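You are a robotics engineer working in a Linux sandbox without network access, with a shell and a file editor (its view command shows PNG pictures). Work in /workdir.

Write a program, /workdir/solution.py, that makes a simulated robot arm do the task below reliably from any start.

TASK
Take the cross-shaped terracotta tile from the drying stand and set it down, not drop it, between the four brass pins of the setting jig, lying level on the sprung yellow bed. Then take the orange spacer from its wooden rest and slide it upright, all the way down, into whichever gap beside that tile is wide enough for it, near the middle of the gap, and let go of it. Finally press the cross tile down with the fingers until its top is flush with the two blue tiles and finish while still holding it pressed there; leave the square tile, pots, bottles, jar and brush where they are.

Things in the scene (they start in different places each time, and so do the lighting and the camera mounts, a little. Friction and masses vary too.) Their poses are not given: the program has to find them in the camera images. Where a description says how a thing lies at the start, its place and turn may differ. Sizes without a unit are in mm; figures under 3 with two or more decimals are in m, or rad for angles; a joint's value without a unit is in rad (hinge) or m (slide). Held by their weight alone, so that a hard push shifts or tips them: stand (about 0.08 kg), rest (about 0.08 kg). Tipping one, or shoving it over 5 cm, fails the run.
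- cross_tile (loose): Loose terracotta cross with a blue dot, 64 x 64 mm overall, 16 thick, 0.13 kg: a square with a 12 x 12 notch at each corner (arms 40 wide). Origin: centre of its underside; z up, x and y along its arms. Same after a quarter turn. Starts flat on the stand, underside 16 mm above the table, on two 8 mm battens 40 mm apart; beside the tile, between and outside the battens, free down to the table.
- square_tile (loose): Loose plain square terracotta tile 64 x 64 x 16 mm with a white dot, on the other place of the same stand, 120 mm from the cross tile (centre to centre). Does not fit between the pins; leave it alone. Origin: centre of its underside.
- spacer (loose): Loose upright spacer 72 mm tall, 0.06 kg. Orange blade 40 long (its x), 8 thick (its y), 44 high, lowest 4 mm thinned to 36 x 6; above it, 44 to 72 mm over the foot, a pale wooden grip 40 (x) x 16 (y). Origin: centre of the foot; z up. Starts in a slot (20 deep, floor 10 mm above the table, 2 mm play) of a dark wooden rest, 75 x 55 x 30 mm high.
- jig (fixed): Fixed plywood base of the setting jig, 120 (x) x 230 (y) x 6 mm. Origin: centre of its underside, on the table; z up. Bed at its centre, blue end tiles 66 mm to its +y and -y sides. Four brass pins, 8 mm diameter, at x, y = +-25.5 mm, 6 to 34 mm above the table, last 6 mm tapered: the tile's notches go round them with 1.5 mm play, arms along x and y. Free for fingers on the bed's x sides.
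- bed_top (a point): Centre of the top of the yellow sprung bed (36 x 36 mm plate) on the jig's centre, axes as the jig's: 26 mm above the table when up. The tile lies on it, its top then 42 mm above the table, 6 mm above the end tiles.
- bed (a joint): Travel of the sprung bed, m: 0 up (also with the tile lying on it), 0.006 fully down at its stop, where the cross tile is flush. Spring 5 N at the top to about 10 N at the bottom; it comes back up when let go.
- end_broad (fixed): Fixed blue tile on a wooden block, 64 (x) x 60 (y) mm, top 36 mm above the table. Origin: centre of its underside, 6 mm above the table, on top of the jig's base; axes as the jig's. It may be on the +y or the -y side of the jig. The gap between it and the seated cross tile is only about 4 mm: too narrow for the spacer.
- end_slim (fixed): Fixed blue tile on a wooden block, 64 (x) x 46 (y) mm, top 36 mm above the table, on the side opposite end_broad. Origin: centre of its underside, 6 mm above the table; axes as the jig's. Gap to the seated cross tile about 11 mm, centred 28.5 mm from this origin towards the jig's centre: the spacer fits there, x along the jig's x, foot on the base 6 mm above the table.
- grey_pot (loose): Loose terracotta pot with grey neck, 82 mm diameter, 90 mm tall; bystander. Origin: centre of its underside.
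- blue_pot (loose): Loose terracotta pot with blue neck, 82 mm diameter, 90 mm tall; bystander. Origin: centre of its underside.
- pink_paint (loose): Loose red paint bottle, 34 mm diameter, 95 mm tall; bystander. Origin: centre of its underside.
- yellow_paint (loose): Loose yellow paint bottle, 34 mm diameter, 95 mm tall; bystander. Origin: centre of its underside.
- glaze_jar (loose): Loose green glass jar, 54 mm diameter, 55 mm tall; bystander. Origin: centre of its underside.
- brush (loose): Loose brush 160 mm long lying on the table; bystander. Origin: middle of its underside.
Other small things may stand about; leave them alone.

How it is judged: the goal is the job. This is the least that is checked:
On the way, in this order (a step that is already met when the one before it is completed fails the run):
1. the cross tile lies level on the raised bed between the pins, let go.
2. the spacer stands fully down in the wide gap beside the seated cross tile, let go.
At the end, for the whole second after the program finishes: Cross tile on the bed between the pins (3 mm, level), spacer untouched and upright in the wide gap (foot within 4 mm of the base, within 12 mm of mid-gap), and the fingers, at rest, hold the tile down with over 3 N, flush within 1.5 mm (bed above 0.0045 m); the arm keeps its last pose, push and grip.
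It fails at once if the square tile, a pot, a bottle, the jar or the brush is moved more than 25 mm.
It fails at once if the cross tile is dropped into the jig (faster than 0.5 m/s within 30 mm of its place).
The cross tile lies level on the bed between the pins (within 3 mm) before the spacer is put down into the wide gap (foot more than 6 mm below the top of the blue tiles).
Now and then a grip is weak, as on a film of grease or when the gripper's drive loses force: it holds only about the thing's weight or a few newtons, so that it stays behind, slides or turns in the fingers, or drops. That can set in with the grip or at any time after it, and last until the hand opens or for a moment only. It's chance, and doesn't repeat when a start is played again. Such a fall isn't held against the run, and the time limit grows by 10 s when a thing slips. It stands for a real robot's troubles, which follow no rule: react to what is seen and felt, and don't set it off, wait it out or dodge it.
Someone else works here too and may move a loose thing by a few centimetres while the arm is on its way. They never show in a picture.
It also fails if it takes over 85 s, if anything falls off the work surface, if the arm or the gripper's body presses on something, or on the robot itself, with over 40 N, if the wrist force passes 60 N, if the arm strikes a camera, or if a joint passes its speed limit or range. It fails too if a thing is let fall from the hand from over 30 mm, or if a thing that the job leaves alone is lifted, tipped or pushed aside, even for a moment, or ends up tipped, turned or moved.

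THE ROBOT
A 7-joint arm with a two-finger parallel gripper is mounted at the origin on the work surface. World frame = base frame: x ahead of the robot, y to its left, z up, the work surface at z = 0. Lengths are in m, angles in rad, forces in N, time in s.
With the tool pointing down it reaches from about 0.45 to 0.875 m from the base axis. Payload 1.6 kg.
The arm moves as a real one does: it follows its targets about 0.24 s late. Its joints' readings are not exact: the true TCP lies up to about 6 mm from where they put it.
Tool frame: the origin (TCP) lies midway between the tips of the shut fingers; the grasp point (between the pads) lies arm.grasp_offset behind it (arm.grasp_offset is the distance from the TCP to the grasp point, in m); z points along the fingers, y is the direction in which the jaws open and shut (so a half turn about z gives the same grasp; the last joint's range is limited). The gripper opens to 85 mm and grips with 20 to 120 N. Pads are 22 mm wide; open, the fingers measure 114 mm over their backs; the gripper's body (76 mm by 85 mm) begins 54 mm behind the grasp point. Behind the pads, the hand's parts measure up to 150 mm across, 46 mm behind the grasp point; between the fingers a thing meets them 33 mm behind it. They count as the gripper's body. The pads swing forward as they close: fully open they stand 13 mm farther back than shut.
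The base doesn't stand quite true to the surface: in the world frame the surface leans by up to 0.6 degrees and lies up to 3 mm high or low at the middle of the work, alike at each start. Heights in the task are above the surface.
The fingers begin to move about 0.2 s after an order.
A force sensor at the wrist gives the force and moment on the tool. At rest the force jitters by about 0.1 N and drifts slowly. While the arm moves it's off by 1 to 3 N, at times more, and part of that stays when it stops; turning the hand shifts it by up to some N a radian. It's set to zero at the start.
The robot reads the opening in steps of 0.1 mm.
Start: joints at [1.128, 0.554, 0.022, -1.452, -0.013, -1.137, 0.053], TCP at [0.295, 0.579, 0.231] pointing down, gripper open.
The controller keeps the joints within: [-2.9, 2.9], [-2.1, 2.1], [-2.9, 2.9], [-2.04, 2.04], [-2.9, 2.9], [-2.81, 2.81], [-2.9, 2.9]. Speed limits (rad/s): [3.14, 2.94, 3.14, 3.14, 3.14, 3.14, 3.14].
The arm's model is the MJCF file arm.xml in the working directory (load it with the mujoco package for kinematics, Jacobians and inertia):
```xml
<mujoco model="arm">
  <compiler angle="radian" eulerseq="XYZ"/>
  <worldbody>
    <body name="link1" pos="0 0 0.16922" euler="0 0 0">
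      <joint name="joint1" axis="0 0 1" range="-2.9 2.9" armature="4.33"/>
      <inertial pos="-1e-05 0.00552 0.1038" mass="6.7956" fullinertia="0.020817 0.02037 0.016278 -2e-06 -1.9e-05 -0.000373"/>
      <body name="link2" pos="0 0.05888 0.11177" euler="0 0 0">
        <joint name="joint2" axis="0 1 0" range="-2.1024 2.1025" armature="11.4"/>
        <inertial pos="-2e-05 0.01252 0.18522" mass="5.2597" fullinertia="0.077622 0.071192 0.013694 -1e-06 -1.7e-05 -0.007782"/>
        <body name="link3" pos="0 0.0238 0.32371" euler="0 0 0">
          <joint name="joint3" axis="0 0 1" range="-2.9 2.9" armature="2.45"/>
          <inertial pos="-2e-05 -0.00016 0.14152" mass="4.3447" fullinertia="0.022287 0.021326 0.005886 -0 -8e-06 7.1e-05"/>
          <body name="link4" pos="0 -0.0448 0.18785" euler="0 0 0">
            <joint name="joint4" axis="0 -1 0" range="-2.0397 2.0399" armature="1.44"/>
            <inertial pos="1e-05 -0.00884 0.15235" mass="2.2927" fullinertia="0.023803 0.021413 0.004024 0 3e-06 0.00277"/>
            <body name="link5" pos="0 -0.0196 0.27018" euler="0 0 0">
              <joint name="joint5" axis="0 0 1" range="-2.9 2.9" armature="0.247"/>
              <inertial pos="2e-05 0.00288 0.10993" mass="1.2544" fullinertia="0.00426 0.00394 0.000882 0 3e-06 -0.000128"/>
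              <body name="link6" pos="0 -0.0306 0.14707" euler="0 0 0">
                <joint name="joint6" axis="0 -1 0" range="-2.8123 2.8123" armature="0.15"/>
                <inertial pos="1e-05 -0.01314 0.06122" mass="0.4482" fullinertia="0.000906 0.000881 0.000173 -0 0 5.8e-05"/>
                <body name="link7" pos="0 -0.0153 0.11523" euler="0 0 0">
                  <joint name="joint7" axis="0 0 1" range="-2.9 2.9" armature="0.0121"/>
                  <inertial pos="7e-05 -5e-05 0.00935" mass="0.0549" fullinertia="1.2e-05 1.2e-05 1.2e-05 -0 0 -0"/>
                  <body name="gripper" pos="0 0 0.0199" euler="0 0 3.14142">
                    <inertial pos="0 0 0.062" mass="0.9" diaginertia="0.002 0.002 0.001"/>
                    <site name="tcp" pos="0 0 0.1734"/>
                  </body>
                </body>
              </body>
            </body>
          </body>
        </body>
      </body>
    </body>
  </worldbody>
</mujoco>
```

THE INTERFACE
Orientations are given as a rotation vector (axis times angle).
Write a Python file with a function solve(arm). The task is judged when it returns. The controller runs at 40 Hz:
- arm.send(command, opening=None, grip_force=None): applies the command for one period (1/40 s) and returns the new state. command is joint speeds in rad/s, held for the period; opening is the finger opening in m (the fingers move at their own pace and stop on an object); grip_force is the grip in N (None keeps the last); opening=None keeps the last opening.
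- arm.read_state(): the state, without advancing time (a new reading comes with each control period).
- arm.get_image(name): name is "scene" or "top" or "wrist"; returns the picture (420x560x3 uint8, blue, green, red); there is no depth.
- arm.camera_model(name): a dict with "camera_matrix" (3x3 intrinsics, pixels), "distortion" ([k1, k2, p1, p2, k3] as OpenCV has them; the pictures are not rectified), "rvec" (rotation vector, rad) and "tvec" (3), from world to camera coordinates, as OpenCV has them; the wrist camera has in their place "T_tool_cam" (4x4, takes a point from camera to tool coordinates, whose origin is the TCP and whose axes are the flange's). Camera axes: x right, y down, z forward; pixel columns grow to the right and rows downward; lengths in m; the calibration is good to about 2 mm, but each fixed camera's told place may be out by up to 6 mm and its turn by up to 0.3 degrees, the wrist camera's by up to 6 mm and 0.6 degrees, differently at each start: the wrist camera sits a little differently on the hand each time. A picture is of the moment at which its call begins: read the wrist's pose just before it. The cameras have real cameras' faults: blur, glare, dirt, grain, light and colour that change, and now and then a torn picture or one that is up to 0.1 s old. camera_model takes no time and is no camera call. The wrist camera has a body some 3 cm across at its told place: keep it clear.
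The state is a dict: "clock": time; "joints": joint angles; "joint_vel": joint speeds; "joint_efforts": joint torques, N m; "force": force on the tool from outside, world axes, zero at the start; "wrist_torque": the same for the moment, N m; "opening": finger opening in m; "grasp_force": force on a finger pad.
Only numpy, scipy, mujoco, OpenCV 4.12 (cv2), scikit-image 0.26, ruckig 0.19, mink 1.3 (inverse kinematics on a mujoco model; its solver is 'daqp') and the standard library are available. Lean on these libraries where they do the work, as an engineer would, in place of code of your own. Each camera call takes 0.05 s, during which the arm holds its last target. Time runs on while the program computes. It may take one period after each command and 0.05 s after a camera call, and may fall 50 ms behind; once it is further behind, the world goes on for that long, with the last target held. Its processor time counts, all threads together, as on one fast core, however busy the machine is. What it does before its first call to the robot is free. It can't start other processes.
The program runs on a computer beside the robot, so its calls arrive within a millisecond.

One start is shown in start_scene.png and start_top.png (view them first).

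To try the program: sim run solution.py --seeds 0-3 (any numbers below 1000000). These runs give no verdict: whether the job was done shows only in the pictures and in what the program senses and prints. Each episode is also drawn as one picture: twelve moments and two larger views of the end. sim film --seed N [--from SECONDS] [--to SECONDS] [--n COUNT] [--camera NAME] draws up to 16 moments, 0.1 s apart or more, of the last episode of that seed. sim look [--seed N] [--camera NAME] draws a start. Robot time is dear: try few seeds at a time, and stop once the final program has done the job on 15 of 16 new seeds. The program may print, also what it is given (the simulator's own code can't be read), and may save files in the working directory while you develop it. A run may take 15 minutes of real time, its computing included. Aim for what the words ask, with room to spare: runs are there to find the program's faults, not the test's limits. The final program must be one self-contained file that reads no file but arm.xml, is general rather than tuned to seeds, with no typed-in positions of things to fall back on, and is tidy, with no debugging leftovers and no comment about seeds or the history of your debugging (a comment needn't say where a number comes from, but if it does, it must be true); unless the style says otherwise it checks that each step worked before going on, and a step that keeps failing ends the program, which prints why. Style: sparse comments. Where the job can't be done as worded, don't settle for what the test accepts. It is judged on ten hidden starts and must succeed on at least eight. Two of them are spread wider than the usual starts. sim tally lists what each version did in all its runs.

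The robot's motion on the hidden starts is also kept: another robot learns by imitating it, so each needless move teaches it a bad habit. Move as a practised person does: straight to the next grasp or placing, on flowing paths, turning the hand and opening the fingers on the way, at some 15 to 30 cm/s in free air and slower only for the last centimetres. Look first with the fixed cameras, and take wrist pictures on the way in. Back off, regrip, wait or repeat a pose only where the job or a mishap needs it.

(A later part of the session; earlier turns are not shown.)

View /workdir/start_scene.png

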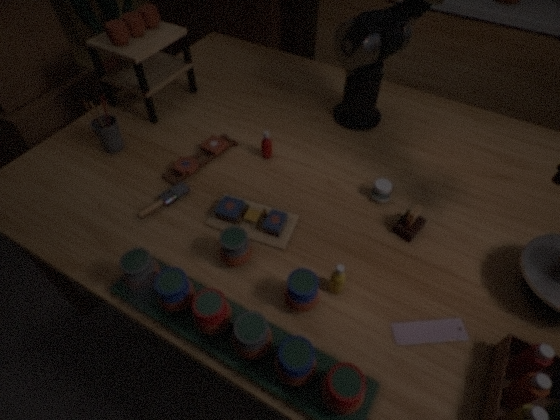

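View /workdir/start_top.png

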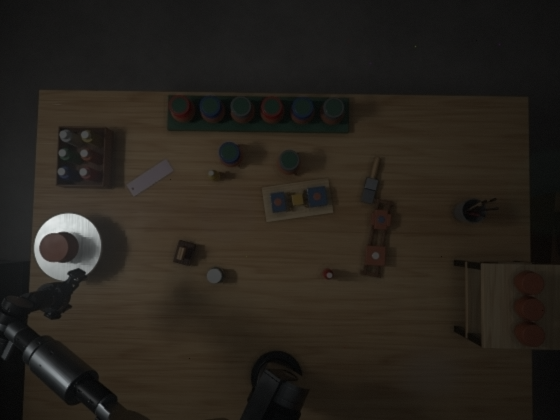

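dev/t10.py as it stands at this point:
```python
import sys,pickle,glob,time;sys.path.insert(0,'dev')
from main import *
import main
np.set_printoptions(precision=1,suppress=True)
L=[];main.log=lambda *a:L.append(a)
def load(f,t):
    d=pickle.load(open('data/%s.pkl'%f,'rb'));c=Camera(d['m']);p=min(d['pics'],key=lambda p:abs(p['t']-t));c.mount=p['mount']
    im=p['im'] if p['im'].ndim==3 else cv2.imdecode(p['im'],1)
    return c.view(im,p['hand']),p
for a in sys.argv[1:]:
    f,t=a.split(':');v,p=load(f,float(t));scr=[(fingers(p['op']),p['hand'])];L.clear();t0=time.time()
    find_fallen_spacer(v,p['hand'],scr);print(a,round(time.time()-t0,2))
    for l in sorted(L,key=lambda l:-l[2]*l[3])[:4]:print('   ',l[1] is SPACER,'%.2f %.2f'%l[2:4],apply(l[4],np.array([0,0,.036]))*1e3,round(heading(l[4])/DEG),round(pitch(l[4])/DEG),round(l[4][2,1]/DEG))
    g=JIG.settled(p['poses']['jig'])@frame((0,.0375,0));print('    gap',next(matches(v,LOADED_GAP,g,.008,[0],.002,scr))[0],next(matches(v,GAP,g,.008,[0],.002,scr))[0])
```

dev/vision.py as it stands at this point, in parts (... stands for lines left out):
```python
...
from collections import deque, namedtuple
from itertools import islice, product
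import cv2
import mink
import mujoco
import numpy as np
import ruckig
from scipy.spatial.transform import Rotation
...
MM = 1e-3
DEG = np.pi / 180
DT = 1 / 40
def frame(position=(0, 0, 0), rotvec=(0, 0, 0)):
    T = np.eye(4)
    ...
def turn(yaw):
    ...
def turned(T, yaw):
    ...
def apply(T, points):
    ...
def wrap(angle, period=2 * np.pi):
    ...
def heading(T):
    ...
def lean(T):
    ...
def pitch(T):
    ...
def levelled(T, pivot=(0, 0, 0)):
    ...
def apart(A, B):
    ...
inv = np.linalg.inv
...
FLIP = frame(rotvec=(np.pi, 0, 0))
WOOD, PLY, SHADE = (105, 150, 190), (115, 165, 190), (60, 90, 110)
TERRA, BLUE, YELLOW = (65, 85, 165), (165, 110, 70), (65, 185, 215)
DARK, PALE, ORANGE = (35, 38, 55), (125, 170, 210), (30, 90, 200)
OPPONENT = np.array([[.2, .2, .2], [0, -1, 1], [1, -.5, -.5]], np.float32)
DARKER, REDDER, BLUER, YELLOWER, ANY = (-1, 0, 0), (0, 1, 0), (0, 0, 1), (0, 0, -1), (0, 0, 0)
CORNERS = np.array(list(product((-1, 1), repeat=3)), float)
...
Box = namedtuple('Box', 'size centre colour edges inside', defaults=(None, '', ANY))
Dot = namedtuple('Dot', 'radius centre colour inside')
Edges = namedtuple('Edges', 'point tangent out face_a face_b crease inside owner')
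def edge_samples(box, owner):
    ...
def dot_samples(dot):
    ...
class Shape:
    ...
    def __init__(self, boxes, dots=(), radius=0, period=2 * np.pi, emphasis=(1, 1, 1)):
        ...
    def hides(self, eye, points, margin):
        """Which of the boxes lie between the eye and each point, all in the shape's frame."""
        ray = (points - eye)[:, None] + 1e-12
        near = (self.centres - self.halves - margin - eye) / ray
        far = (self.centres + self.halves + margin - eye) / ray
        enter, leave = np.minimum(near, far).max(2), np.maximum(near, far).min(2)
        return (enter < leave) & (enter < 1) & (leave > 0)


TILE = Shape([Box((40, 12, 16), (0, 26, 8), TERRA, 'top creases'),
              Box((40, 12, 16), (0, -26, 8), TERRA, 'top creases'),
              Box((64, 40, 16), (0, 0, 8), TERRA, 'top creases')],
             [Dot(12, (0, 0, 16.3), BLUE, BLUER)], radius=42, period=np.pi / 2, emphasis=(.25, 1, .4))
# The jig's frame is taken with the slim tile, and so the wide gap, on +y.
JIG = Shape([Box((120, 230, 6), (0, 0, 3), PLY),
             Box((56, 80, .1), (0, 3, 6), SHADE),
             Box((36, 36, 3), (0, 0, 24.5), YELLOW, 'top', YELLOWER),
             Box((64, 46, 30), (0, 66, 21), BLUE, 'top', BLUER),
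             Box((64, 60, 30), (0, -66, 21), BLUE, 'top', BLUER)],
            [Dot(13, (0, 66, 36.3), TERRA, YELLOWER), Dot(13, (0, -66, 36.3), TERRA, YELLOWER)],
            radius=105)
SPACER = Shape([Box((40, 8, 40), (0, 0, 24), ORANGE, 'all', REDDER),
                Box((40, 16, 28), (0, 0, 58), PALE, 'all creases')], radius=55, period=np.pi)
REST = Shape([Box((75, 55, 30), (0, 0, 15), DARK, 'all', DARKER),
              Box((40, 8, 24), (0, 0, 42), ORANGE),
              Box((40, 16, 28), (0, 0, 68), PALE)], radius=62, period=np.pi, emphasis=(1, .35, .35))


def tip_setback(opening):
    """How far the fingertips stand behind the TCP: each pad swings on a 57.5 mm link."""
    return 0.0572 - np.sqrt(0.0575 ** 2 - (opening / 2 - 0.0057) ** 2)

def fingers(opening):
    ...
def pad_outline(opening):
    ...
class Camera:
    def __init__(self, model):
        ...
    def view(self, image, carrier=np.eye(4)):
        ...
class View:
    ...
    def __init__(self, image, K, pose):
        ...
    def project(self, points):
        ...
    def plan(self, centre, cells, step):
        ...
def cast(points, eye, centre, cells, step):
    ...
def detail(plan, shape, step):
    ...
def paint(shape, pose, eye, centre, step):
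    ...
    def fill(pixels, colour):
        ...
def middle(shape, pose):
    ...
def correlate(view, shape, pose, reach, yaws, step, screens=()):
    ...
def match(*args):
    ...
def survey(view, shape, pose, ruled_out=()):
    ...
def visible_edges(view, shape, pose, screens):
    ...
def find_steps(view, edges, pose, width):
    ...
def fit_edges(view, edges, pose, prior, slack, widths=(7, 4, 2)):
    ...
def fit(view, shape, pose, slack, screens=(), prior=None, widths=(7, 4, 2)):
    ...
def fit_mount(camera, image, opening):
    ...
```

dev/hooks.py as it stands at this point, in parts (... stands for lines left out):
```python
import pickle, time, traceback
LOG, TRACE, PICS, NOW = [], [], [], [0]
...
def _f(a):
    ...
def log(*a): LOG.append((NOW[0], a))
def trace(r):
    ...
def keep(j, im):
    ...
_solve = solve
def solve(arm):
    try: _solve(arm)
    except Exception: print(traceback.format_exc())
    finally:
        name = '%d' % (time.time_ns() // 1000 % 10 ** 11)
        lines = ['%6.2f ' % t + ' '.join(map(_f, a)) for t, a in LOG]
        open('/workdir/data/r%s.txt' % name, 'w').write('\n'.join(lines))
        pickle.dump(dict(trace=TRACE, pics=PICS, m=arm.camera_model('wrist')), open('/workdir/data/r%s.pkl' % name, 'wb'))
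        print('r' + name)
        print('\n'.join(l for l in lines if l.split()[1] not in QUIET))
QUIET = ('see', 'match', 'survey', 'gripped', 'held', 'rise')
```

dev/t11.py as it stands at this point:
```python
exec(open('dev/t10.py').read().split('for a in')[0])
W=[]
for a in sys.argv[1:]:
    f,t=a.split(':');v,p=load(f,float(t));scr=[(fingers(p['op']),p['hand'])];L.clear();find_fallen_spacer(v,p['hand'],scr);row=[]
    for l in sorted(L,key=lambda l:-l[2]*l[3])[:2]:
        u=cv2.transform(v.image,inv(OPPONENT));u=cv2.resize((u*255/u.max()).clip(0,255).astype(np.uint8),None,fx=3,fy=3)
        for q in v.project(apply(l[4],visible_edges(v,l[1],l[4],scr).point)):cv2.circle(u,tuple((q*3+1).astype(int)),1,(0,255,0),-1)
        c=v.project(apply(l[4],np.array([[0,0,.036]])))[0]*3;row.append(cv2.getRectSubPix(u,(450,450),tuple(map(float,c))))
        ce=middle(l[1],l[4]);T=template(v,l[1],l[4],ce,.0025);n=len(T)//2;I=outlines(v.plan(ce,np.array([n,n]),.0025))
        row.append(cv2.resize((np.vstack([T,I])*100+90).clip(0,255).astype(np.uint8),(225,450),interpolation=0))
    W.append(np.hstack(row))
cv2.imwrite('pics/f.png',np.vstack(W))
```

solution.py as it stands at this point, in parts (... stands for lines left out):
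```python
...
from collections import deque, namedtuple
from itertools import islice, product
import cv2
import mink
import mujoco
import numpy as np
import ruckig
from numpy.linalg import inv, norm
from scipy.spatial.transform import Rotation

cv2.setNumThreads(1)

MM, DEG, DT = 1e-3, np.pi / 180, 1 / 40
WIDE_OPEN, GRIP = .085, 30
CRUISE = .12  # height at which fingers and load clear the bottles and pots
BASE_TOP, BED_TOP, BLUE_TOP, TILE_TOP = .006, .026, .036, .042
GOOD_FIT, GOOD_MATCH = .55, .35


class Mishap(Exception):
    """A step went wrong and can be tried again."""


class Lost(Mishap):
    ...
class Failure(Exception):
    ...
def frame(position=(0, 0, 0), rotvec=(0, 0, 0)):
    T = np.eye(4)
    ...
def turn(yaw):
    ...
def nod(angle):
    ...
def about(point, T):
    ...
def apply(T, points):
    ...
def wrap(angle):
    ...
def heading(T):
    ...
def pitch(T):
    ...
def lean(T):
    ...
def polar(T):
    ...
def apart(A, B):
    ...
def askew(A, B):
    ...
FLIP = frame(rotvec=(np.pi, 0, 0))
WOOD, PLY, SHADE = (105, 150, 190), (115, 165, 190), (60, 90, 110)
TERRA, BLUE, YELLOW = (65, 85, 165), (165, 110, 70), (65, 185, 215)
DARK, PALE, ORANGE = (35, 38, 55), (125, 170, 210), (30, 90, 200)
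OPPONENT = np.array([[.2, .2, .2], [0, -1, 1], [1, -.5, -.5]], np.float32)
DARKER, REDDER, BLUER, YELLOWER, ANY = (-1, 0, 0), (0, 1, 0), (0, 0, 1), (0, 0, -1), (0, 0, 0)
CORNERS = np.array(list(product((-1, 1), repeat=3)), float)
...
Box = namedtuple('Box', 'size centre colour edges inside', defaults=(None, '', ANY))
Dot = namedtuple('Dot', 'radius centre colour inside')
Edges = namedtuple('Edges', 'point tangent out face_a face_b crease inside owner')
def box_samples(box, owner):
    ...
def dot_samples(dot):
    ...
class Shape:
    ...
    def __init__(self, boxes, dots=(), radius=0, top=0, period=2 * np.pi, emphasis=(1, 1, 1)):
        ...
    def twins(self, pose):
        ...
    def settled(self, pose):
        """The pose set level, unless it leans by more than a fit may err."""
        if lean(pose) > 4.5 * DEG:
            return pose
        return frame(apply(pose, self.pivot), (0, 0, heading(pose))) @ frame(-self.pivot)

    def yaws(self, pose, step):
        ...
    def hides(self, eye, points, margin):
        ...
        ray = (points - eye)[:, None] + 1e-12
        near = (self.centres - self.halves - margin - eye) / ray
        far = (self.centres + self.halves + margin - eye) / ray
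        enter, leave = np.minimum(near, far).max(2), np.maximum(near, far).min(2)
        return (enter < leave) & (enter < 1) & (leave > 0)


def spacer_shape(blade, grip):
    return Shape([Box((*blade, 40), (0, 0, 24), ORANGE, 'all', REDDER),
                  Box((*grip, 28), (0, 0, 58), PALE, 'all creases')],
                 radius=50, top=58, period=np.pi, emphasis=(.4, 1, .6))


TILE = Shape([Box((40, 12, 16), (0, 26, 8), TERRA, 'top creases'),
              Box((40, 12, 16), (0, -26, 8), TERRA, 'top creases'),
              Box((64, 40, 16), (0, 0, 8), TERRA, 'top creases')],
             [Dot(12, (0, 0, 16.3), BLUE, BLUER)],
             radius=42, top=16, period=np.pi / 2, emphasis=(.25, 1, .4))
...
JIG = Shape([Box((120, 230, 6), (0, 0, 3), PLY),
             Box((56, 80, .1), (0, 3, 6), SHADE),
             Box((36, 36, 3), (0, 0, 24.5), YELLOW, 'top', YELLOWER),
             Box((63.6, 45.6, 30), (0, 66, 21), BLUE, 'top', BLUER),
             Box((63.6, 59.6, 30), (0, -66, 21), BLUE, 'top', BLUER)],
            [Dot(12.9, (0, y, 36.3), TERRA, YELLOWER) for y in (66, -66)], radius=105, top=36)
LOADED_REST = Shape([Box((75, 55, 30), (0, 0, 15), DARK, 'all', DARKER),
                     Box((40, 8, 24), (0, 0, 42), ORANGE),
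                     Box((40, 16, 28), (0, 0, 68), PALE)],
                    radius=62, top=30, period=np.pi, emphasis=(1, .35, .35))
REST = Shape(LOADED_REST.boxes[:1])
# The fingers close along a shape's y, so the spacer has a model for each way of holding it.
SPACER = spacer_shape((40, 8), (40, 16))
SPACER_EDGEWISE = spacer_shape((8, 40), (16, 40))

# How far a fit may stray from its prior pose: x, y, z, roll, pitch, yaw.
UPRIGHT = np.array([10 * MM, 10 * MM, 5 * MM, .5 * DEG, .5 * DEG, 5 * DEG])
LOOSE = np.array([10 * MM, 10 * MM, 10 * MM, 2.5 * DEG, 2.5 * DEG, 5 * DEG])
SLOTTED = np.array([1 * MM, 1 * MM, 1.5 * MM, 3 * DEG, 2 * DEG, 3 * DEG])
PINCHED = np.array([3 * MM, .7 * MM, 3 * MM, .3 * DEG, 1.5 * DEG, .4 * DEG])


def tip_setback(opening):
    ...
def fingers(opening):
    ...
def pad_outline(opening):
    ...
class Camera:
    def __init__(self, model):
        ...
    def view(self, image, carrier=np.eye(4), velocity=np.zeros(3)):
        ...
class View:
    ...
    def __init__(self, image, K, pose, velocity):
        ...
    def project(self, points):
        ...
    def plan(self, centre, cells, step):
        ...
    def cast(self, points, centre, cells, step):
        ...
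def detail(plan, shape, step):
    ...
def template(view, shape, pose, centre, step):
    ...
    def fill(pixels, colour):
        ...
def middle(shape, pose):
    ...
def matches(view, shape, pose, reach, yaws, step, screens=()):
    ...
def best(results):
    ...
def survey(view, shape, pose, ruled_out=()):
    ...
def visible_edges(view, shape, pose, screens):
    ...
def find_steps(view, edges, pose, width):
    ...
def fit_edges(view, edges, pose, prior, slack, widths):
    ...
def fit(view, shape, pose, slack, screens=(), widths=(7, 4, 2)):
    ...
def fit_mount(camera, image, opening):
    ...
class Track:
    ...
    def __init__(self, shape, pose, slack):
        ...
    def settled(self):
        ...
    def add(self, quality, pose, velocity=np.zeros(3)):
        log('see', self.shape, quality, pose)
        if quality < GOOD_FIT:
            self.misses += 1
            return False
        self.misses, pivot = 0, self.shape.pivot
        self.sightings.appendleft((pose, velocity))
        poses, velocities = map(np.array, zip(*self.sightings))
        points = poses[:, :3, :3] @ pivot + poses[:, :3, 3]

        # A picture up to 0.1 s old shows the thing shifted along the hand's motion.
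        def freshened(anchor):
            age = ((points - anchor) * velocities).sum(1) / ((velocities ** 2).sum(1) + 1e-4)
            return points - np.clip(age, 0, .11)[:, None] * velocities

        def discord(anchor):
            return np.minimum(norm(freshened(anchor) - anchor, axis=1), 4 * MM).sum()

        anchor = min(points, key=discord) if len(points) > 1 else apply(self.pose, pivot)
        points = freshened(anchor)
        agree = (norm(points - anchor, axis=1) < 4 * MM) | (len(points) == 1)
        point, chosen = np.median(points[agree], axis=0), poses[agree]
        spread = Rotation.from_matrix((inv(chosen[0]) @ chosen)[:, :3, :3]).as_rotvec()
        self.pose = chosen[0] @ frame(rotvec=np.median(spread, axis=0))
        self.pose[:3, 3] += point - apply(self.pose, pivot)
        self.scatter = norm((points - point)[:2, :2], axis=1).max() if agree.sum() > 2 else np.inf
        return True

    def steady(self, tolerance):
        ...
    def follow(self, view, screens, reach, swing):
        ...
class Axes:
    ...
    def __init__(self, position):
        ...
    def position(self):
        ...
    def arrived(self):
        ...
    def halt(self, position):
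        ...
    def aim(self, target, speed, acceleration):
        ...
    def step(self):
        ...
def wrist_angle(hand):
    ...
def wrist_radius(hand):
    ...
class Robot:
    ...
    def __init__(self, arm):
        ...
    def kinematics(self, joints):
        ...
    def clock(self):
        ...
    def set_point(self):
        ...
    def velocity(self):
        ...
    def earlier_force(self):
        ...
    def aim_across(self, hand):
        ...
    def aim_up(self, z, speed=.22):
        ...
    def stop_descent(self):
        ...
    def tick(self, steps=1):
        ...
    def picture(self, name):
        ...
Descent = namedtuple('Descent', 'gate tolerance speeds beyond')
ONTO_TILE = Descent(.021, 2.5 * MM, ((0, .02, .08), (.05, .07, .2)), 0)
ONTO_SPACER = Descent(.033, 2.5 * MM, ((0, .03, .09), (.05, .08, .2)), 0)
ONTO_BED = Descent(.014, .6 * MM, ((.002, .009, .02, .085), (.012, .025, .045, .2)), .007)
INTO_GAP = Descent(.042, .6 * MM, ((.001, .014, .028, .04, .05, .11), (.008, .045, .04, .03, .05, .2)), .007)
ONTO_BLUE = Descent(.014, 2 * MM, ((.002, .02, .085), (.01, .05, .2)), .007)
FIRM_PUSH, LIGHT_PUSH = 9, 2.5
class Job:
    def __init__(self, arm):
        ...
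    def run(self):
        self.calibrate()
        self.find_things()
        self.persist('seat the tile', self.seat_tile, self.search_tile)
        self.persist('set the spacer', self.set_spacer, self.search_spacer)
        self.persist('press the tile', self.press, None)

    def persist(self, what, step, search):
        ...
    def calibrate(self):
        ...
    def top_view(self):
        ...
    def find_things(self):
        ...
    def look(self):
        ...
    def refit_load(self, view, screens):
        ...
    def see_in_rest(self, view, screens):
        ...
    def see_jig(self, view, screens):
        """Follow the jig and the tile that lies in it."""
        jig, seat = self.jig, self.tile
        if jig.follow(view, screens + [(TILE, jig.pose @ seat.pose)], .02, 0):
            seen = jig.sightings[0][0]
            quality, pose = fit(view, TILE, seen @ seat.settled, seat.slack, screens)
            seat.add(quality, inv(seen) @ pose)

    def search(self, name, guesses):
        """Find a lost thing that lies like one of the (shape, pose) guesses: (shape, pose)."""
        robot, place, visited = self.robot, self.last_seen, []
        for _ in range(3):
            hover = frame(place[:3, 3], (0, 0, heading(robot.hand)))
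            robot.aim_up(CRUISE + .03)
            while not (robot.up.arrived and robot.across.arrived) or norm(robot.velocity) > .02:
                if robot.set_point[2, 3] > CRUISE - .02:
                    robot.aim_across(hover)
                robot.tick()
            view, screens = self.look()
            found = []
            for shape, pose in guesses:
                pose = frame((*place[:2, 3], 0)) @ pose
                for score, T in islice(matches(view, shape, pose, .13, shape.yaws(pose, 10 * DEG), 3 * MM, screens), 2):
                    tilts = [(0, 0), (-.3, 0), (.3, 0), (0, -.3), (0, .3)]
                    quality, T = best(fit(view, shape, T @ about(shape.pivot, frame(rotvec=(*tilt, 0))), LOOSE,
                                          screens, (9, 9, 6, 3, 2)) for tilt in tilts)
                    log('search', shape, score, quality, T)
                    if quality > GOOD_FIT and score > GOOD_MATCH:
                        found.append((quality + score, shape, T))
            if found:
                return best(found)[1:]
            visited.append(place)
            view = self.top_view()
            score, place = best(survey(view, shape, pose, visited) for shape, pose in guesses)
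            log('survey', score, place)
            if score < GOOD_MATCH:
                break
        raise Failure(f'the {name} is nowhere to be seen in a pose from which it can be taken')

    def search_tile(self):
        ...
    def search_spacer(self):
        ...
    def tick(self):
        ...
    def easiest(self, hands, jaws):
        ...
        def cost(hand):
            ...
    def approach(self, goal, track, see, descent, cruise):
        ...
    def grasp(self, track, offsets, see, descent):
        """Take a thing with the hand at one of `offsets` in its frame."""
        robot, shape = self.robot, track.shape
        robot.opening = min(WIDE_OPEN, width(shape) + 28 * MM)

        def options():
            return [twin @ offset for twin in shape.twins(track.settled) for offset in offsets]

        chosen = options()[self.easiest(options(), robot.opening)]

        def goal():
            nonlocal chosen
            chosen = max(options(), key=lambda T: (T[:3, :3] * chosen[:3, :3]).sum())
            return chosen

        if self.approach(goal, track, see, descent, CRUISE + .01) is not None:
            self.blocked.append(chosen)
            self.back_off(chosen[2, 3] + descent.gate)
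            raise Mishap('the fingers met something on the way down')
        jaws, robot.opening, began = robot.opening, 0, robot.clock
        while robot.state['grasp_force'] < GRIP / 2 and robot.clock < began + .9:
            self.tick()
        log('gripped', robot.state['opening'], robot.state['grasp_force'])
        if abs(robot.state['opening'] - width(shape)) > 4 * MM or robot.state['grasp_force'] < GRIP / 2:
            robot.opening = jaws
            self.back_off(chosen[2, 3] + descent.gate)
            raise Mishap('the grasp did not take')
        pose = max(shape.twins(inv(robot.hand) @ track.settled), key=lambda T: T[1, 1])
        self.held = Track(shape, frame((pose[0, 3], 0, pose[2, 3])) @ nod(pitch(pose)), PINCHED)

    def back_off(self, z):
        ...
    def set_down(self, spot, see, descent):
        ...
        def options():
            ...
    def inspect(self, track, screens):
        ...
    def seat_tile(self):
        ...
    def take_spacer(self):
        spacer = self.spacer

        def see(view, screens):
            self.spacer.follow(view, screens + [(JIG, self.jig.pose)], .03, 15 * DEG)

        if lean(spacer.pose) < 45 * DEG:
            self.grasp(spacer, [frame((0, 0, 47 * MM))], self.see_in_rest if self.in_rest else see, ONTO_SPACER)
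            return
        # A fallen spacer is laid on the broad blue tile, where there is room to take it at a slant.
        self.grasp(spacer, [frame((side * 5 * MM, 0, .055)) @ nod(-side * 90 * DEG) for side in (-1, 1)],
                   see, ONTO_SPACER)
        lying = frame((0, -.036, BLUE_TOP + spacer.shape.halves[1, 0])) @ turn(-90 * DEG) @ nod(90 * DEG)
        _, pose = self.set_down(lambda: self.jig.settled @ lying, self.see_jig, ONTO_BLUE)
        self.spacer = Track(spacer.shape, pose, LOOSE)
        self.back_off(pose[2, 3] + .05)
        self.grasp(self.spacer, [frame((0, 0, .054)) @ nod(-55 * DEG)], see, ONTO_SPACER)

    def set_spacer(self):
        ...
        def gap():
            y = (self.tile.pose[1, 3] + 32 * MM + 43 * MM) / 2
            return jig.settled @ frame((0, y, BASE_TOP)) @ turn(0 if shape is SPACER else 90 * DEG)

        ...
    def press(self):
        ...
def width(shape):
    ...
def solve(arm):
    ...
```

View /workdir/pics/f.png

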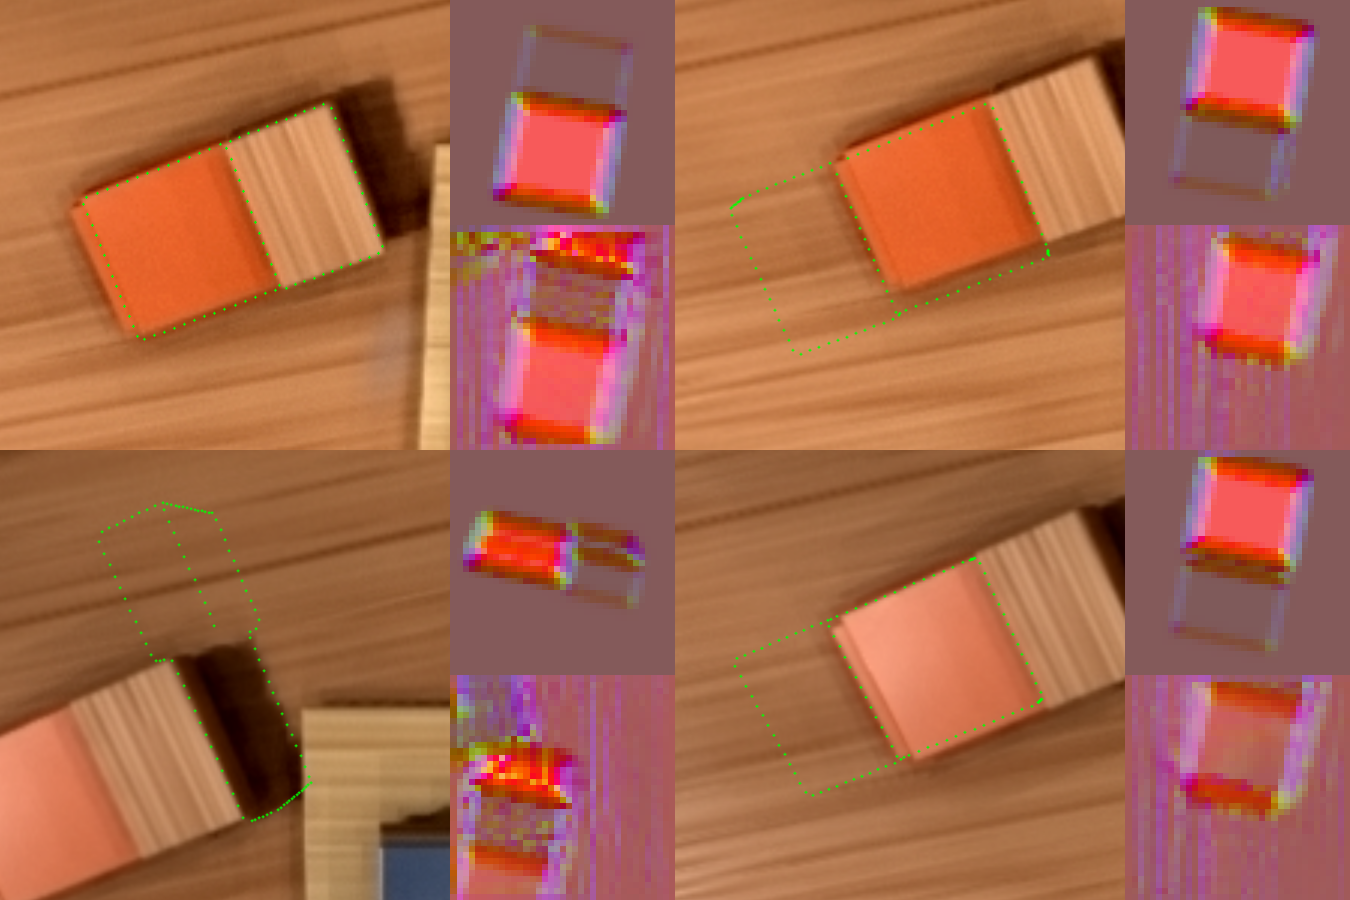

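```bash
cd /workdir; python - <<'E'
s=open('dev/main.py').read()
def rep(a,b):
    global s
    assert s.count(a)==1,(s.count(a),a); s=s.replace(a,b)
rep("""def spacer_shape(blade, grip):
    return Shape([Box((*blade, 40), (0, 0, 24), ORANGE, 'all', REDDER),
                  Box((*grip, 28), (0, 0, 58), PALE, 'all creases')],""","""def spacer_shape(tip, blade, grip):
    return Shape([Box((*tip, 4), (0, 0, 2), ORANGE, 'all', REDDER),
                  Box((*blade, 40), (0, 0, 24), ORANGE, 'all', REDDER),
                  Box((*grip, 28), (0, 0, 58), WHITE, 'all creases')],""")
rep("SPACER, SPACER_EDGEWISE = SPACERS = spacer_shape((40, 8), (40, 16)), spacer_shape((8, 40), (16, 40))","SPACER = spacer_shape((36, 6), (40, 8), (40, 16))\nSPACER_EDGEWISE = spacer_shape((6, 36), (8, 40), (16, 40))\nSPACERS = SPACER, SPACER_EDGEWISE")
s=s.replace("halves[1, 0]","halves[-1, 0]")
rep("    energy = xx + yy + .02\n","    energy = xx + yy + .01\n")
rep("np.clip(plan[..., 1] / level, 0, 1.6)])","np.clip(plan[..., 1] / (level + .3 * np.median(level)), 0, 1) / 2])")
rep("return best(found)\n\n\ndef fit_mount","return best(found)\n\n\ndef fit_mount")
rep("""        for score, pose in islice(matches(view, shape, lying, .14, shape.yaws(lying, 10 * DEG), 2.5 * MM, screens), 2):
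            quality, pose = fit(view, shape, pose, LOOSE, screens, (9, 6, 3, 2))
            log('search', shape, score, quality, pose)
            found.append((score * quality, shape, pose))
""","""        _, rough = next(matches(view, shape, lying, .14, shape.yaws(lying, 10 * DEG), 3 * MM, screens))
        # The blade alone is square, so the grip may be on any of its sides.
        for quarter in range(4):
            pose = about(apply(rough, shape.centres[1]), turn(quarter * 90 * DEG)) @ rough
            score, pose = next(matches(view, shape, pose, 8 * MM, np.array([-4, 0, 4]) * DEG, 2 * MM, screens))
            quality, pose = fit(view, shape, pose, LOOSE, screens)
            log('search', shape, score, quality, pose)
            found.append((score * quality, shape, pose))
""")
open('dev/main.py','w').write(s)
E
python dev/t10.py r23143118869:18.18 r23143118869:22.11 r23143118869:26.21 r22922949997:19.86; python dev/t11.py r23143118869:18.18 r23143118869:26.21
```

View /workdir/pics/f.png

```text
r23143118869:18.18 0.79
    False 0.66 0.54 [565.4 105.9   1.3] -80 91 -8
    False 0.52 0.42 [578.9 120.3  17. ] 11 90 2
    False 0.57 0.38 [556.2 134.1 -10.3] 102 89 3
    False 0.47 0.46 [573.5 102.3  40.9] -80 90 0
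    gap 0.11028633117675782 0.3679334223270416
r23143118869:22.11 0.77
    False 0.24 0.45 [558.6 -82.2  46.4] 79 88 -16
    False 0.29 0.36 [355.4 -80.4  28.4] 94 89 -5
    False 0.30 0.34 [ 348.8 -120.8    7.1] -94 90 0
    True 0.23 0.39 [534.7 -66.4  18.7] -101 90 0
    gap 0.18951016664505005 0.5861422419548035
r23143118869:26.21 0.81
    False 0.59 0.52 [567.3 106.7   3.8] -79 86 1
    False 0.41 0.41 [568.   90.9  47. ] -82 87 -2
    True 0.34 0.41 [558.2  57.   23.8] -164 92 5
    False 0.44 0.30 [563.5 121.5  45. ] 100 89 -2
    gap 0.1676834464073181 0.6509050726890564
r22922949997:19.86 0.83
    False 0.34 0.38 [448.4 239.2  -5.6] -8 97 0
    True 0.26 0.37 [425.6  66.9  26.2] -8 91 3
    False 0.28 0.30 [439.3 249.5   9.3] 82 89 -1
    False 0.23 0.32 [437.8 219.8   3.8] -98 91 7
    gap 0.7126306295394897 0.6332942843437195
```

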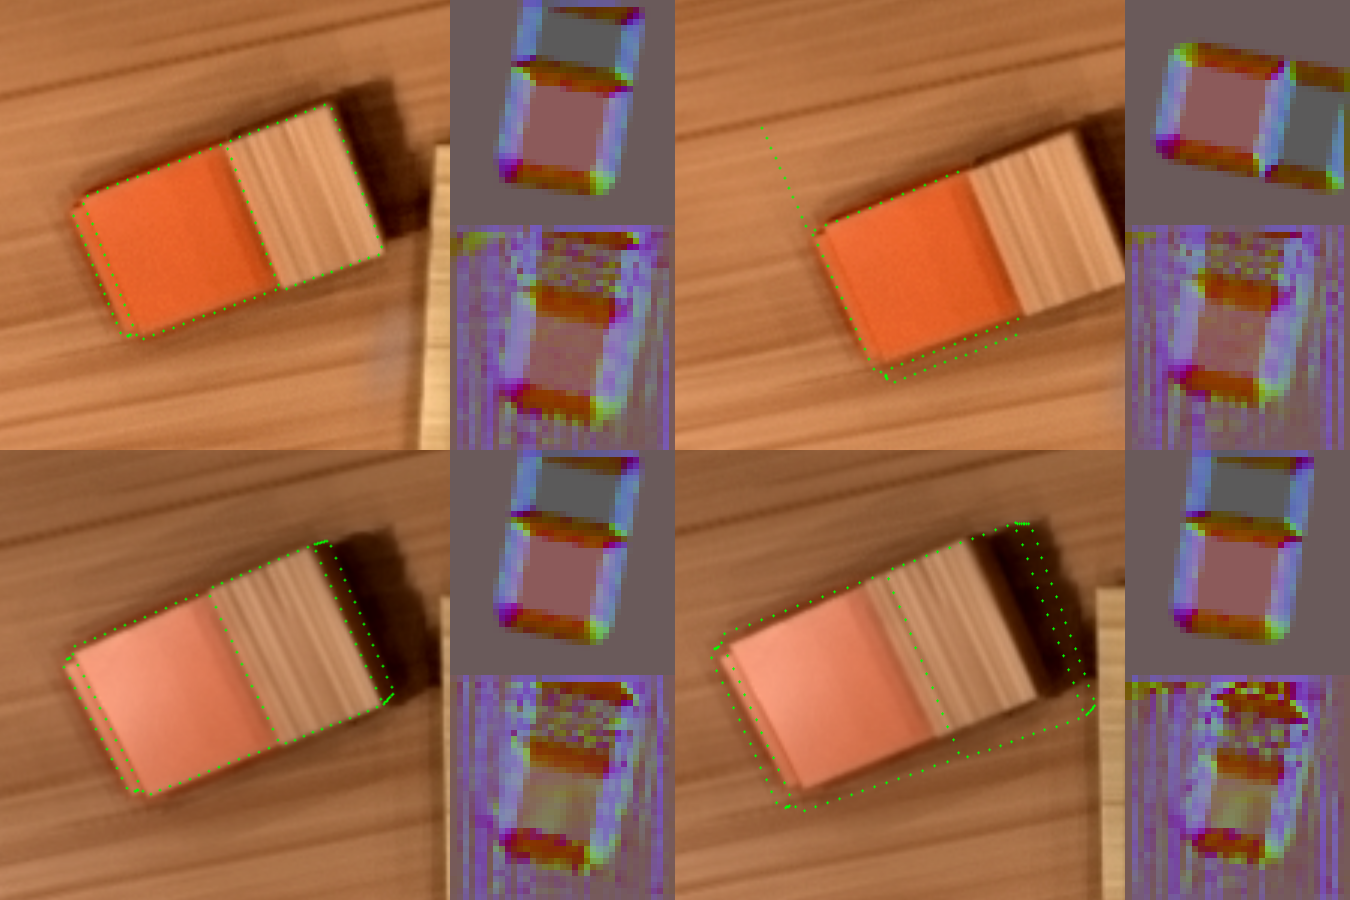

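```bash
cd /workdir; python - <<'E'
s=open('dev/main.py').read()
def rep(a,b):
    global s
    assert s.count(a)==1,(s.count(a),a); s=s.replace(a,b)
a=s.index("def spacer_shape(");b=s.index("SQUARE_TILE =")
s=s[:a]+s[b:]
a=s.index("SPACER = spacer_shape");b=s.index("SPACERS = SPACER,")
s=s[:a]+"""SPACER = Shape([Box((40, 8, 40), (0, 0, 24), ORANGE, 'all', REDDER),
                Box((40, 16, 28), (0, 0, 58), WHITE, 'all creases')], radius=50, top=58, period=np.pi)
SPACER_EDGEWISE = Shape([Box((8, 40, 44), (0, 0, 22), ORANGE, 'all', REDDER),
                         Box((16, 40, 28), (0, 0, 58), WHITE, 'all creases')], radius=50, top=58, period=np.pi)
"""+s[b:]
rep("shape.centres[1]","shape.centres[0]")
rep('''        """The pose set level, unless it leans by more than a fit may err."""
        if lean(pose) > 4.5 * DEG:
            return pose
        return frame(apply(pose, self.pivot), (0, 0, heading(pose))) @ frame(-self.pivot)
''','''        """The pose without the small tilts that a fit may put in a thing standing or lying down."""
        if 4.5 * DEG < lean(pose) < 45 * DEG:
            return pose
        tilt = pitch(pose) if lean(pose) > 45 * DEG else 0
        return frame(apply(pose, self.pivot), (0, 0, heading(pose))) @ nod(tilt) @ frame(-self.pivot)
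''')
rep("SLOTTED = ","LYING = np.array([3 * MM, 10 * MM, 10 * MM, 5 * DEG, 2 * DEG, .7 * DEG])\nSLOTTED = ")
rep("quality, pose = fit(view, shape, pose, LOOSE, screens)\n            log('search'","quality, pose = fit(view, shape, pose, LYING, screens)\n            log('search'")
rep("def find_fallen_spacer(view, place, screens):","def find_fallen_spacer(view, place, table, screens):")
rep("product(SPACERS, (0, BLUE_TOP))","product(SPACERS, (table, table + TILE_TOP))")
a=s.index("    def search(self");b=s.index("    # Moving")
s=s[:a]+'''    def search(self, name, spot, shape):
        """Look round where a thing was last seen until `spot` finds it, helped by the top camera."""
        robot, last = self.robot, self.last_seen
        start = frame(last[:3, 3], (0, 0, heading(robot.hand)))

        def places():
            yield start
            score, pose = survey(self.top_view(), shape, np.eye(4), [start])
            log('survey', score, pose)
            if score > SURE_MATCH[shape]:
                yield frame(pose[:3, 3], (0, 0, heading(robot.hand)))
            for x in (-.09, .07):
                yield start @ frame((x, 0, 0))

        for place in places():
            place[:2, 3] *= max(1, .41 / polar(place)[0])
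            robot.aim_up(CRUISE + .03)
            while not (robot.up.arrived and robot.across.arrived) or norm(robot.velocity) > .02:
                if robot.set_point[2, 3] > CRUISE - .02:
                    robot.aim_across(place)
                robot.tick()
            if spot(frame((*place[:2, 3], self.jig.pose[2, 3])), *self.look()):
                return
        raise Failure(f'the {name} is nowhere to be seen in a pose from which it can be taken')

    def spot_tile(self, place, view, screens):
        flat = place @ frame((0, 0, 12 * MM))
        score, pose = best(islice(matches(view, TILE, flat, .14, TILE.yaws(flat, 10 * DEG), 3 * MM, screens), 3))
        quality, pose = best(fit(view, TILE, pose @ about(TILE.pivot, frame(rotvec=(*tilt, 0))), LOOSE, screens,
                                 (9, 9, 6, 3, 2)) for tilt in ((0, 0), (-.3, 0), (.3, 0), (0, -.3), (0, .3)))
        log('search', TILE, score, quality, pose)
        self.tile = Track(TILE, pose, LOOSE)
        return score > SURE_MATCH[TILE] and quality > GOOD_FIT

    def spot_spacer(self, place, view, screens):
        def stands_in(socket, pose, reach, yaws):
            score, pose = next(matches(view, socket, pose, reach, yaws, 2.5 * MM, screens))
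            log('search', socket, score, pose)
            self.socket = Track(socket, pose, UPRIGHT)
            self.spacer = Track(SPACER, pose @ frame((0, 0, slot_floor(socket))), LOOSE)
            return score > SURE_MATCH[socket]

        if stands_in(LOADED_REST, place, .12, LOADED_REST.yaws(place, 10 * DEG)):
            return True
        score, shape, pose = find_fallen_spacer(view, place, place[2, 3], screens)
        if score > .22:
            self.socket, self.spacer = None, Track(shape, pose, LYING)
            return True
        gap = self.jig.settled @ frame((0, GAP_MIDDLE, 0))
        return apart(gap, place) < .1 and stands_in(LOADED_GAP, gap, 8 * MM, [0])

'''+s[b:]
rep("def find_fallen_spacer(view, place, table, screens):","def find_fallen_spacer(view, place, screens):")
rep("near a place: (score","near a place on the table: (score")
rep("product(SPACERS, (table, table + TILE_TOP))","product(SPACERS, (0, TILE_TOP))")
rep("frame((place[0, 3] - .036, place[1, 3], floor + shape.halves[-1, 0]))","place @ frame((-.036, 0, floor + shape.halves[-1, 0]))")
rep("find_fallen_spacer(view, place, place[2, 3], screens)","find_fallen_spacer(view, place, screens)")
rep("GOOD_FIT, GOOD_MATCH","GAP_MIDDLE = .0375\nGOOD_FIT, GOOD_MATCH")
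rep("# How far a fit may stray","SURE_MATCH = {TILE: .7, LOADED_REST: .48, LOADED_GAP: .55}\n\n# How far a fit may stray")
rep("self.seat_tile, self.search_tile)","self.seat_tile, lambda: self.search('cross tile', self.spot_tile, TILE))")
rep("self.set_spacer, self.search_spacer)","self.set_spacer, lambda: self.search('spacer', self.spot_spacer, LOADED_REST))")
rep("y = (self.tile.pose[1, 3] + 32 * MM + 43 * MM) / 2","y = GAP_MIDDLE + self.tile.pose[1, 3] / 2")
rep("self.spacer = Track(spacer.shape, pose, LOOSE)","self.spacer = Track(spacer.shape, pose, LYING)")
rep("""        if self.approach(goal, track, see, descent, CRUISE + .01) is not None:
            self.blocked.append(chosen)
            self.back_off(chosen[2, 3] + descent.gate)
            raise Mishap('the fingers met something on the way down')
""","""        if self.approach(goal, track, see, descent, CRUISE + .01) is not None:
            if robot.hand[2, 3] > chosen[2, 3] + 6 * MM:
                self.blocked.append(chosen)
                self.back_off(chosen[2, 3] + descent.gate)
                raise Mishap('the fingers met something on the way down')
            self.back_off(robot.hand[2, 3] + 2 * MM + tip_setback(robot.opening) - tip_setback(width(shape)))
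""")
open('dev/main.py','w').write(s)
s=open('dev/hooks.py').read().replace("im=im,","im=im,").replace("        pickle.dump(","        for p in PICS: p['im'] = cv2.imencode('.jpg', p['im'], [1, 97, cv2.IMWRITE_JPEG_SAMPLING_FACTOR, cv2.IMWRITE_JPEG_SAMPLING_FACTOR_444])[1].ravel()\n        pickle.dump(")
s=s.replace("        print('\\n'.join(l for l in lines if l.split()[1] not in QUIET))","        print('\\n'.join(l for l in lines if l.split()[1] not in QUIET and not (l.split()[1] == 'search' and 'SPACER' in l and float(l.split()[3]) * float(l.split()[4]) < .2)))")
open('dev/hooks.py','w').write(s)
s=open('dev/ov.py').read().replace("    p=P[i];","    P[i]['im']=P[i]['im'] if P[i]['im'].ndim==3 else cv2.imdecode(P[i]['im'],1)\n    p=P[i];");open('dev/ov.py','w').write(s)
E
sed -i "s/find_fallen_spacer(v,p\['hand'\],scr)/find_fallen_spacer(v,frame((*p['hand'][:2,3],0)),scr)/" dev/t10.py dev/t11.py
python dev/t10.py r23143118869:18.18  r23143118869:26.21 r22922949997:19.86
cat > dev/kin.py <<'E'
import sys;sys.path.insert(0,'dev')
from main import *
import main
main.trace=lambda r:None
class A:
    def __init__(s): s.q=np.array([1.128,0.554,0.022,-1.452,-0.013,-1.137,0.053]);s.t=0;s.mx=0
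    def read_state(s): return dict(joints=s.q.copy(),clock=s.t,force=np.zeros(3),joint_vel=np.zeros(7))
    def send(s,v,**k): s.q=s.q+v*DT;s.t+=DT;s.mx=max(s.mx,abs(v).max());return s.read_state()
np.set_printoptions(precision=2,suppress=True,linewidth=200)
for x,y,a in((.41,0,0),(.45,.15,-15),(.62,0,10),(.5,-.1,195),(.43,0,170),(.65,.1,180)):
    arm=A();r=Robot(arm);J=frame((x,y,0),(0,0,a*DEG));o=[]
    for T in(J@frame((0,-.09,.13))@turn(-90*DEG),J@frame((0,-.09,.045))@turn(-90*DEG)@nod(35*DEG),J@frame((0,.0375,.06))@turn(-90*DEG)@nod(-55*DEG),J@frame((0,0,.04))@turn(-90*DEG)):
        err=0
        for _ in range(200): r.aim_across(T);r.aim_up(T[2,3]);r.tick();err=max(err,norm((r.hand-r.set_point)[:3,3]))
        o.append('%s e%.1f/%.1f'%(arm.q,norm((r.hand-T)[:3,3])*1e3,err*1e3))
    print(x,y,a,round(arm.mx,2),*o,sep='\n   ')
E
python dev/kin.py
```

```text
r23143118869:18.18 0.83
    False 0.58 0.56 [567.6 106.    6.8] -79 90 0
    False 0.49 0.43 [577.6 120.9   8.9] 11 90 0
    False 0.39 0.41 [576.7  97.3  50.5] -82 90 0
    False 0.55 0.29 [560.1 133.9   7.3] 101 90 0
    gap 0.11028633117675782 0.3679334223270416
r23143118869:26.21 0.7
    False 0.52 0.57 [567.6 106.5   6.8] -80 89 0
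    True 0.32 0.87 [644.4 -95.8  61.4] 178 91 0
    False 0.40 0.37 [573.1  86.6  46.9] 102 91 0
    True 0.30 0.47 [586.5  67.1  16.8] 14 93 0
    gap 0.1676834464073181 0.6509050726890564
r22922949997:19.86 0.69
    False 0.36 0.32 [449.3 236.5   5.4] -8 92 0
    False 0.34 0.27 [328.8 215.3  49.5] -8 92 0
    False 0.24 0.35 [438.6 249.8   8. ] 82 90 0
    True 0.23 0.36 [423.5  63.7  22.1] -7 90 0
    gap 0.7126306295394897 0.6332942843437195
0.41
   0
   0
   1.19
   [ 0.53  0.74 -0.99 -1.96  0.8  -0.9   0.68] e0.0/0.1
   [ 0.06  1.14 -0.99 -1.82  1.25 -1.56  0.04] e0.0/0.1
   [ 1.28  1.36 -0.99 -1.86  0.27 -0.86  1.89] e0.0/0.1
   [ 0.73  1.03 -1.08 -2.01  1.2  -0.95  0.55] e0.0/0.1
0.45
   0.15
   -15
   2.18
   [ 0.83  0.68 -0.89 -1.94  0.7  -0.86  1.4 ] e0.0/0.1
   [ 0.48  1.38 -1.3  -2.01  1.69 -1.83  0.32] e2.5/4.7
   [ 1.21  1.56 -1.21 -1.33  0.53 -1.49  1.95] e0.0/4.7
   [ 1.03  1.2  -1.21 -1.84  1.28 -1.14  1.16] e0.0/0.1
0.62
   0
   10
   1.41
   [-0.1   0.65 -0.   -1.57  0.   -0.93  1.3 ] e0.0/0.0
   [-0.35  0.94 -0.   -1.33  0.55 -1.26  0.77] e0.0/0.1
   [ 0.47  0.93  0.   -1.73 -1.02 -1.16  2.64] e0.0/0.1
   [ 0.04  0.73 -0.   -1.68  0.   -0.73  1.44] e0.0/0.1
0.5
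   -0.1
   195
   2.7
   [ 0.39  0.54 -0.48 -1.91  0.34 -0.78 -2.11] e0.0/0.1
   [ 0.95  1.   -0.78 -2.01  0.09 -0.4  -1.49] e0.0/0.4
   [-0.3   1.13 -0.49 -1.32  0.9  -1.76 -2.88] e0.1/0.4
   [ 0.28  0.82 -0.64 -1.82  0.71 -0.74 -2.59] e0.0/0.3
0.43
   0
   170
   2.57
   [ 0.75  0.59 -0.68 -1.92  0.51 -0.8  -1.61] e0.0/0.1
   [ 1.    1.   -0.68 -1.8   0.1  -0.87 -1.01] e0.0/0.1
   [-0.44  0.85 -0.26 -1.94  1.05 -1.3  -2.88] e0.8/1.2
   [ 0.65  0.9  -0.9  -1.98  1.02 -0.8  -2.26] e0.0/1.6
0.65
   0.1
   180
   1.14
   [ 0.33  0.7   0.   -1.46 -0.   -0.98 -1.25] e0.0/0.1
   [ 0.54  0.98  0.   -1.34 -0.55 -1.22 -0.73] e0.0/0.1
   [-0.27  0.97 -0.   -1.43  0.96 -1.29 -2.4 ] e0.0/0.1
   [ 0.19  0.78  0.   -1.57 -0.   -0.79 -1.38] e0.0/0.1
```

```bash
cd /workdir; python - <<'E'
s=open('dev/main.py').read()
def rep(a,b):
    global s
    assert s.count(a)==1,(s.count(a),a); s=s.replace(a,b)
rep("            found.append((score * quality, shape, pose))","            found.append((score * np.sqrt(quality), shape, pose))")
rep("if score > .22:","if score > .32:")
rep("""        if quality < GOOD_FIT:
            self.misses""","""        if quality < (FAINT_FIT if self.shape in SPACERS else GOOD_FIT):
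            self.misses""")
rep("GOOD_FIT, GOOD_MATCH = .55, .35","GOOD_FIT, FAINT_FIT, GOOD_MATCH = .55, .4, .35")
open('dev/main.py','w').write(s)
E
(cat dev/main.py dev/hooks.py dev/drop.py; echo "WHAT='spacer'; WHEN=lambda j,t: t>1.5") > dev/rund.py; sim run dev/rund.py --seeds 20-21
```

```text
seed 20: ran (28.13 s, 2.08 s of it while the program computed)
  peaks (forces smoothed over 0.04 s; joint_speed as a share of its limit): {'wrist_N': 11.79, 'joint_speed': 0.58}
  printed:
    16.0 s, trying to set the spacer: it slipped out of the fingers
    20.6 s, trying to set the spacer: the wrist camera gets no steady sight of the goal
    23.1 s, trying to set the spacer: the wrist camera gets no steady sight of the goal
    25.6 s, trying to set the spacer: the wrist camera gets no steady sight of the goal
    stopped: could not set the spacer in four tries
    r23392286913
     10.10 touch -0.362 [-0.27 -0.13  3.49]
     10.55 inspect [  0.33  -0.33  25.92  -0.1    0.45 -90.05]
     15.45 DROP [530.4   71.65 168.5    0.03  -0.04   1.36]
     16.00 MISHAP it slipped out of the fingers
     17.05 search LOADED_REST 0.144 [ 640.94 -173.68   -0.53    0.      0.     10.  ]
     17.05 search SPACER_EDGEWISE 0.433 0.646 [ 525.94  -39.5    44.78 -175.53   87.49   94.61]
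     20.55 MISHAP the wrist camera gets no steady sight of the goal
     21.23 search LOADED_REST 0.412 [481.06 -71.73  -0.53   0.     0.    90.  ]
     21.23 search SPACER_EDGEWISE 0.441 0.598 [ 529.71  -31.52   20.03  -15.97   89.19 -106.42]
     21.23 search SPACER_EDGEWISE 0.402 0.568 [505.35 -47.6   13.31   8.8   89.12   8.71]
     21.23 search SPACER_EDGEWISE 0.504 0.851 [527.17 -38.71  42.63 176.48  89.26  86.67]
     21.23 search SPACER_EDGEWISE 0.422 0.474 [527.48 -81.1   49.69  -2.59  89.44  85.17]
     23.09 MISHAP the wrist camera gets no steady sight of the goal
     23.77 search LOADED_REST 0.417 [482.35 -71.15  -0.53   0.     0.    90.  ]
     23.77 search SPACER_EDGEWISE 0.455 0.626 [529.08 -31.84  20.92  -2.95  89.06 -92.91]
     23.77 search SPACER_EDGEWISE 0.408 0.612 [505.28 -47.89  13.59   5.11  88.75   4.62]
     23.77 search SPACER_EDGEWISE 0.336 0.596 [549.49 -48.25  14.2   -3.49  87.98 176.74]
     23.77 search SPACER_EDGEWISE 0.523 0.795 [527.1  -38.53  42.97 177.68  88.51  87.95]
     23.77 search SPACER_EDGEWISE 0.431 0.498 [527.51 -81.27  49.96  -0.25  88.65  87.41]
     25.57 MISHAP the wrist camera gets no steady sight of the goal
     26.25 search LOADED_REST 0.421 [482.37 -70.88  -0.53   0.     0.    90.  ]
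     26.25 search SPACER_EDGEWISE 0.455 0.628 [529.09 -32.98  22.89  -6.24  87.89 -96.65]
     26.25 search SPACER_EDGEWISE 0.409 0.593 [505.35 -47.11  12.65   2.8   88.55   1.9 ]
     26.25 search SPACER_EDGEWISE 0.339 0.601 [549.55 -47.74  13.51  -1.71  88.15 178.49]
     26.25 search SPACER_EDGEWISE 0.520 0.859 [527.11 -38.54  42.53 177.26  89.09  87.51]
     26.25 search SPACER_EDGEWISE 0.435 0.493 [ 527.3   -80.73   48.25 -178.18   89.49  -91.02]
seed 21: ran (39.81 s, 1.83 s of it while the program computed)
  peaks (forces smoothed over 0.04 s; joint_speed as a share of its limit): {'wrist_N': 19.5, 'joint_speed': 0.6}
  printed:
    16.6 s, trying to set the spacer: it slipped out of the fingers
    31.5 s, trying to set the spacer: the wrist camera gets no steady sight of the goal
    34.7 s, trying to set the spacer: the wrist camera gets no steady sight of the goal
    37.2 s, trying to set the spacer: the wrist camera gets no steady sight of the goal
    stopped: could not set the spacer in four tries
    r23417873837
      9.93 touch 0.202 [-0.71  0.44  4.05]
     10.38 inspect [ -0.12   0.22  26.15  -0.69  -0.18 -90.01]
     16.07 DROP [560.72 253.36 167.71  -0.04   0.05  -8.62]
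     16.60 MISHAP it slipped out of the fingers
     18.07 search LOADED_REST 0.123 [488.51 207.95  -0.01   0.     0.   140.  ]
     18.07 search SPACER_EDGEWISE 0.570 0.413 [ 577.26   93.31    7.21  176.77   89.39 -103.87]
     18.07 search SPACER_EDGEWISE 0.563 0.504 [585.74 139.58   6.51 138.69  89.91  31.59]
     18.07 search SPACER_EDGEWISE 0.452 0.450 [557.55 124.53   9.16 178.7   89.34 162.65]
     26.34 touch -1.508 [-1.35  0.95 10.83]
     31.49 MISHAP the wrist camera gets no steady sight of the goal
     32.94 search LOADED_REST 0.380 [550.22   1.68   0.15   0.     0.    80.  ]
     32.94 search SPACER_EDGEWISE 0.510 0.573 [ 498.43  -31.11   10.63 -179.36   86.48  -98.96]
     32.94 search SPACER_EDGEWISE 0.413 0.566 [504.67   7.8    5.91 177.51  88.45  78.47]
     32.94 search SPACER_EDGEWISE 0.442 0.861 [503.43 -18.11  41.76  -3.22  88.15  76.54]
     32.94 search SPACER_EDGEWISE 0.314 0.680 [486.35   4.29  41.33 173.2   87.29 162.06]
     34.74 MISHAP the wrist camera gets no steady sight of the goal
     35.42 search LOADED_REST 0.379 [550.73   3.65   0.15   0.     0.    80.  ]
     35.42 search SPACER_EDGEWISE 0.500 0.587 [ 498.38  -30.83    9.55 -179.11   86.88  -98.74]
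     35.42 search SPACER_EDGEWISE 0.418 0.580 [504.79   8.57   6.5  174.28  88.95  75.34]
     35.42 search SPACER_EDGEWISE 0.371 0.590 [481.56  -7.59   6.33 176.91  89.5  166.02]
     35.42 search SPACER_EDGEWISE 0.438 0.832 [503.5  -17.99  42.3   -5.68  88.63  74.07]
     35.42 search SPACER_EDGEWISE 0.318 0.686 [486.4    4.57  41.26 173.66  87.77 162.2 ]
     37.24 MISHAP the wrist camera gets no steady sight of the goal
     37.92 search LOADED_REST 0.371 [550.8    3.74   0.15   0.     0.    80.  ]
     37.92 search SPACER_EDGEWISE 0.506 0.538 [ 498.35  -30.77   10.03 -178.44   86.69  -98.17]
     37.92 search SPACER_EDGEWISE 0.420 0.585 [504.72   8.45   6.33 174.12  89.04  75.21]
     37.92 search SPACER_EDGEWISE 0.375 0.536 [481.55  -7.63   6.47 176.17  89.54 165.4 ]
     37.92 search SPACER_EDGEWISE 0.442 0.842 [503.49 -18.07  42.07  -4.44  88.5   75.34]
     37.92 search SPACER_EDGEWISE 0.319 0.679 [486.34   4.65  41.55 173.82  87.73 162.42]
seed 20 drawn, picture: /workdir/pics/film_42_20.png
seed 21 drawn, picture: /workdir/pics/film_42_21.png
2 run
```

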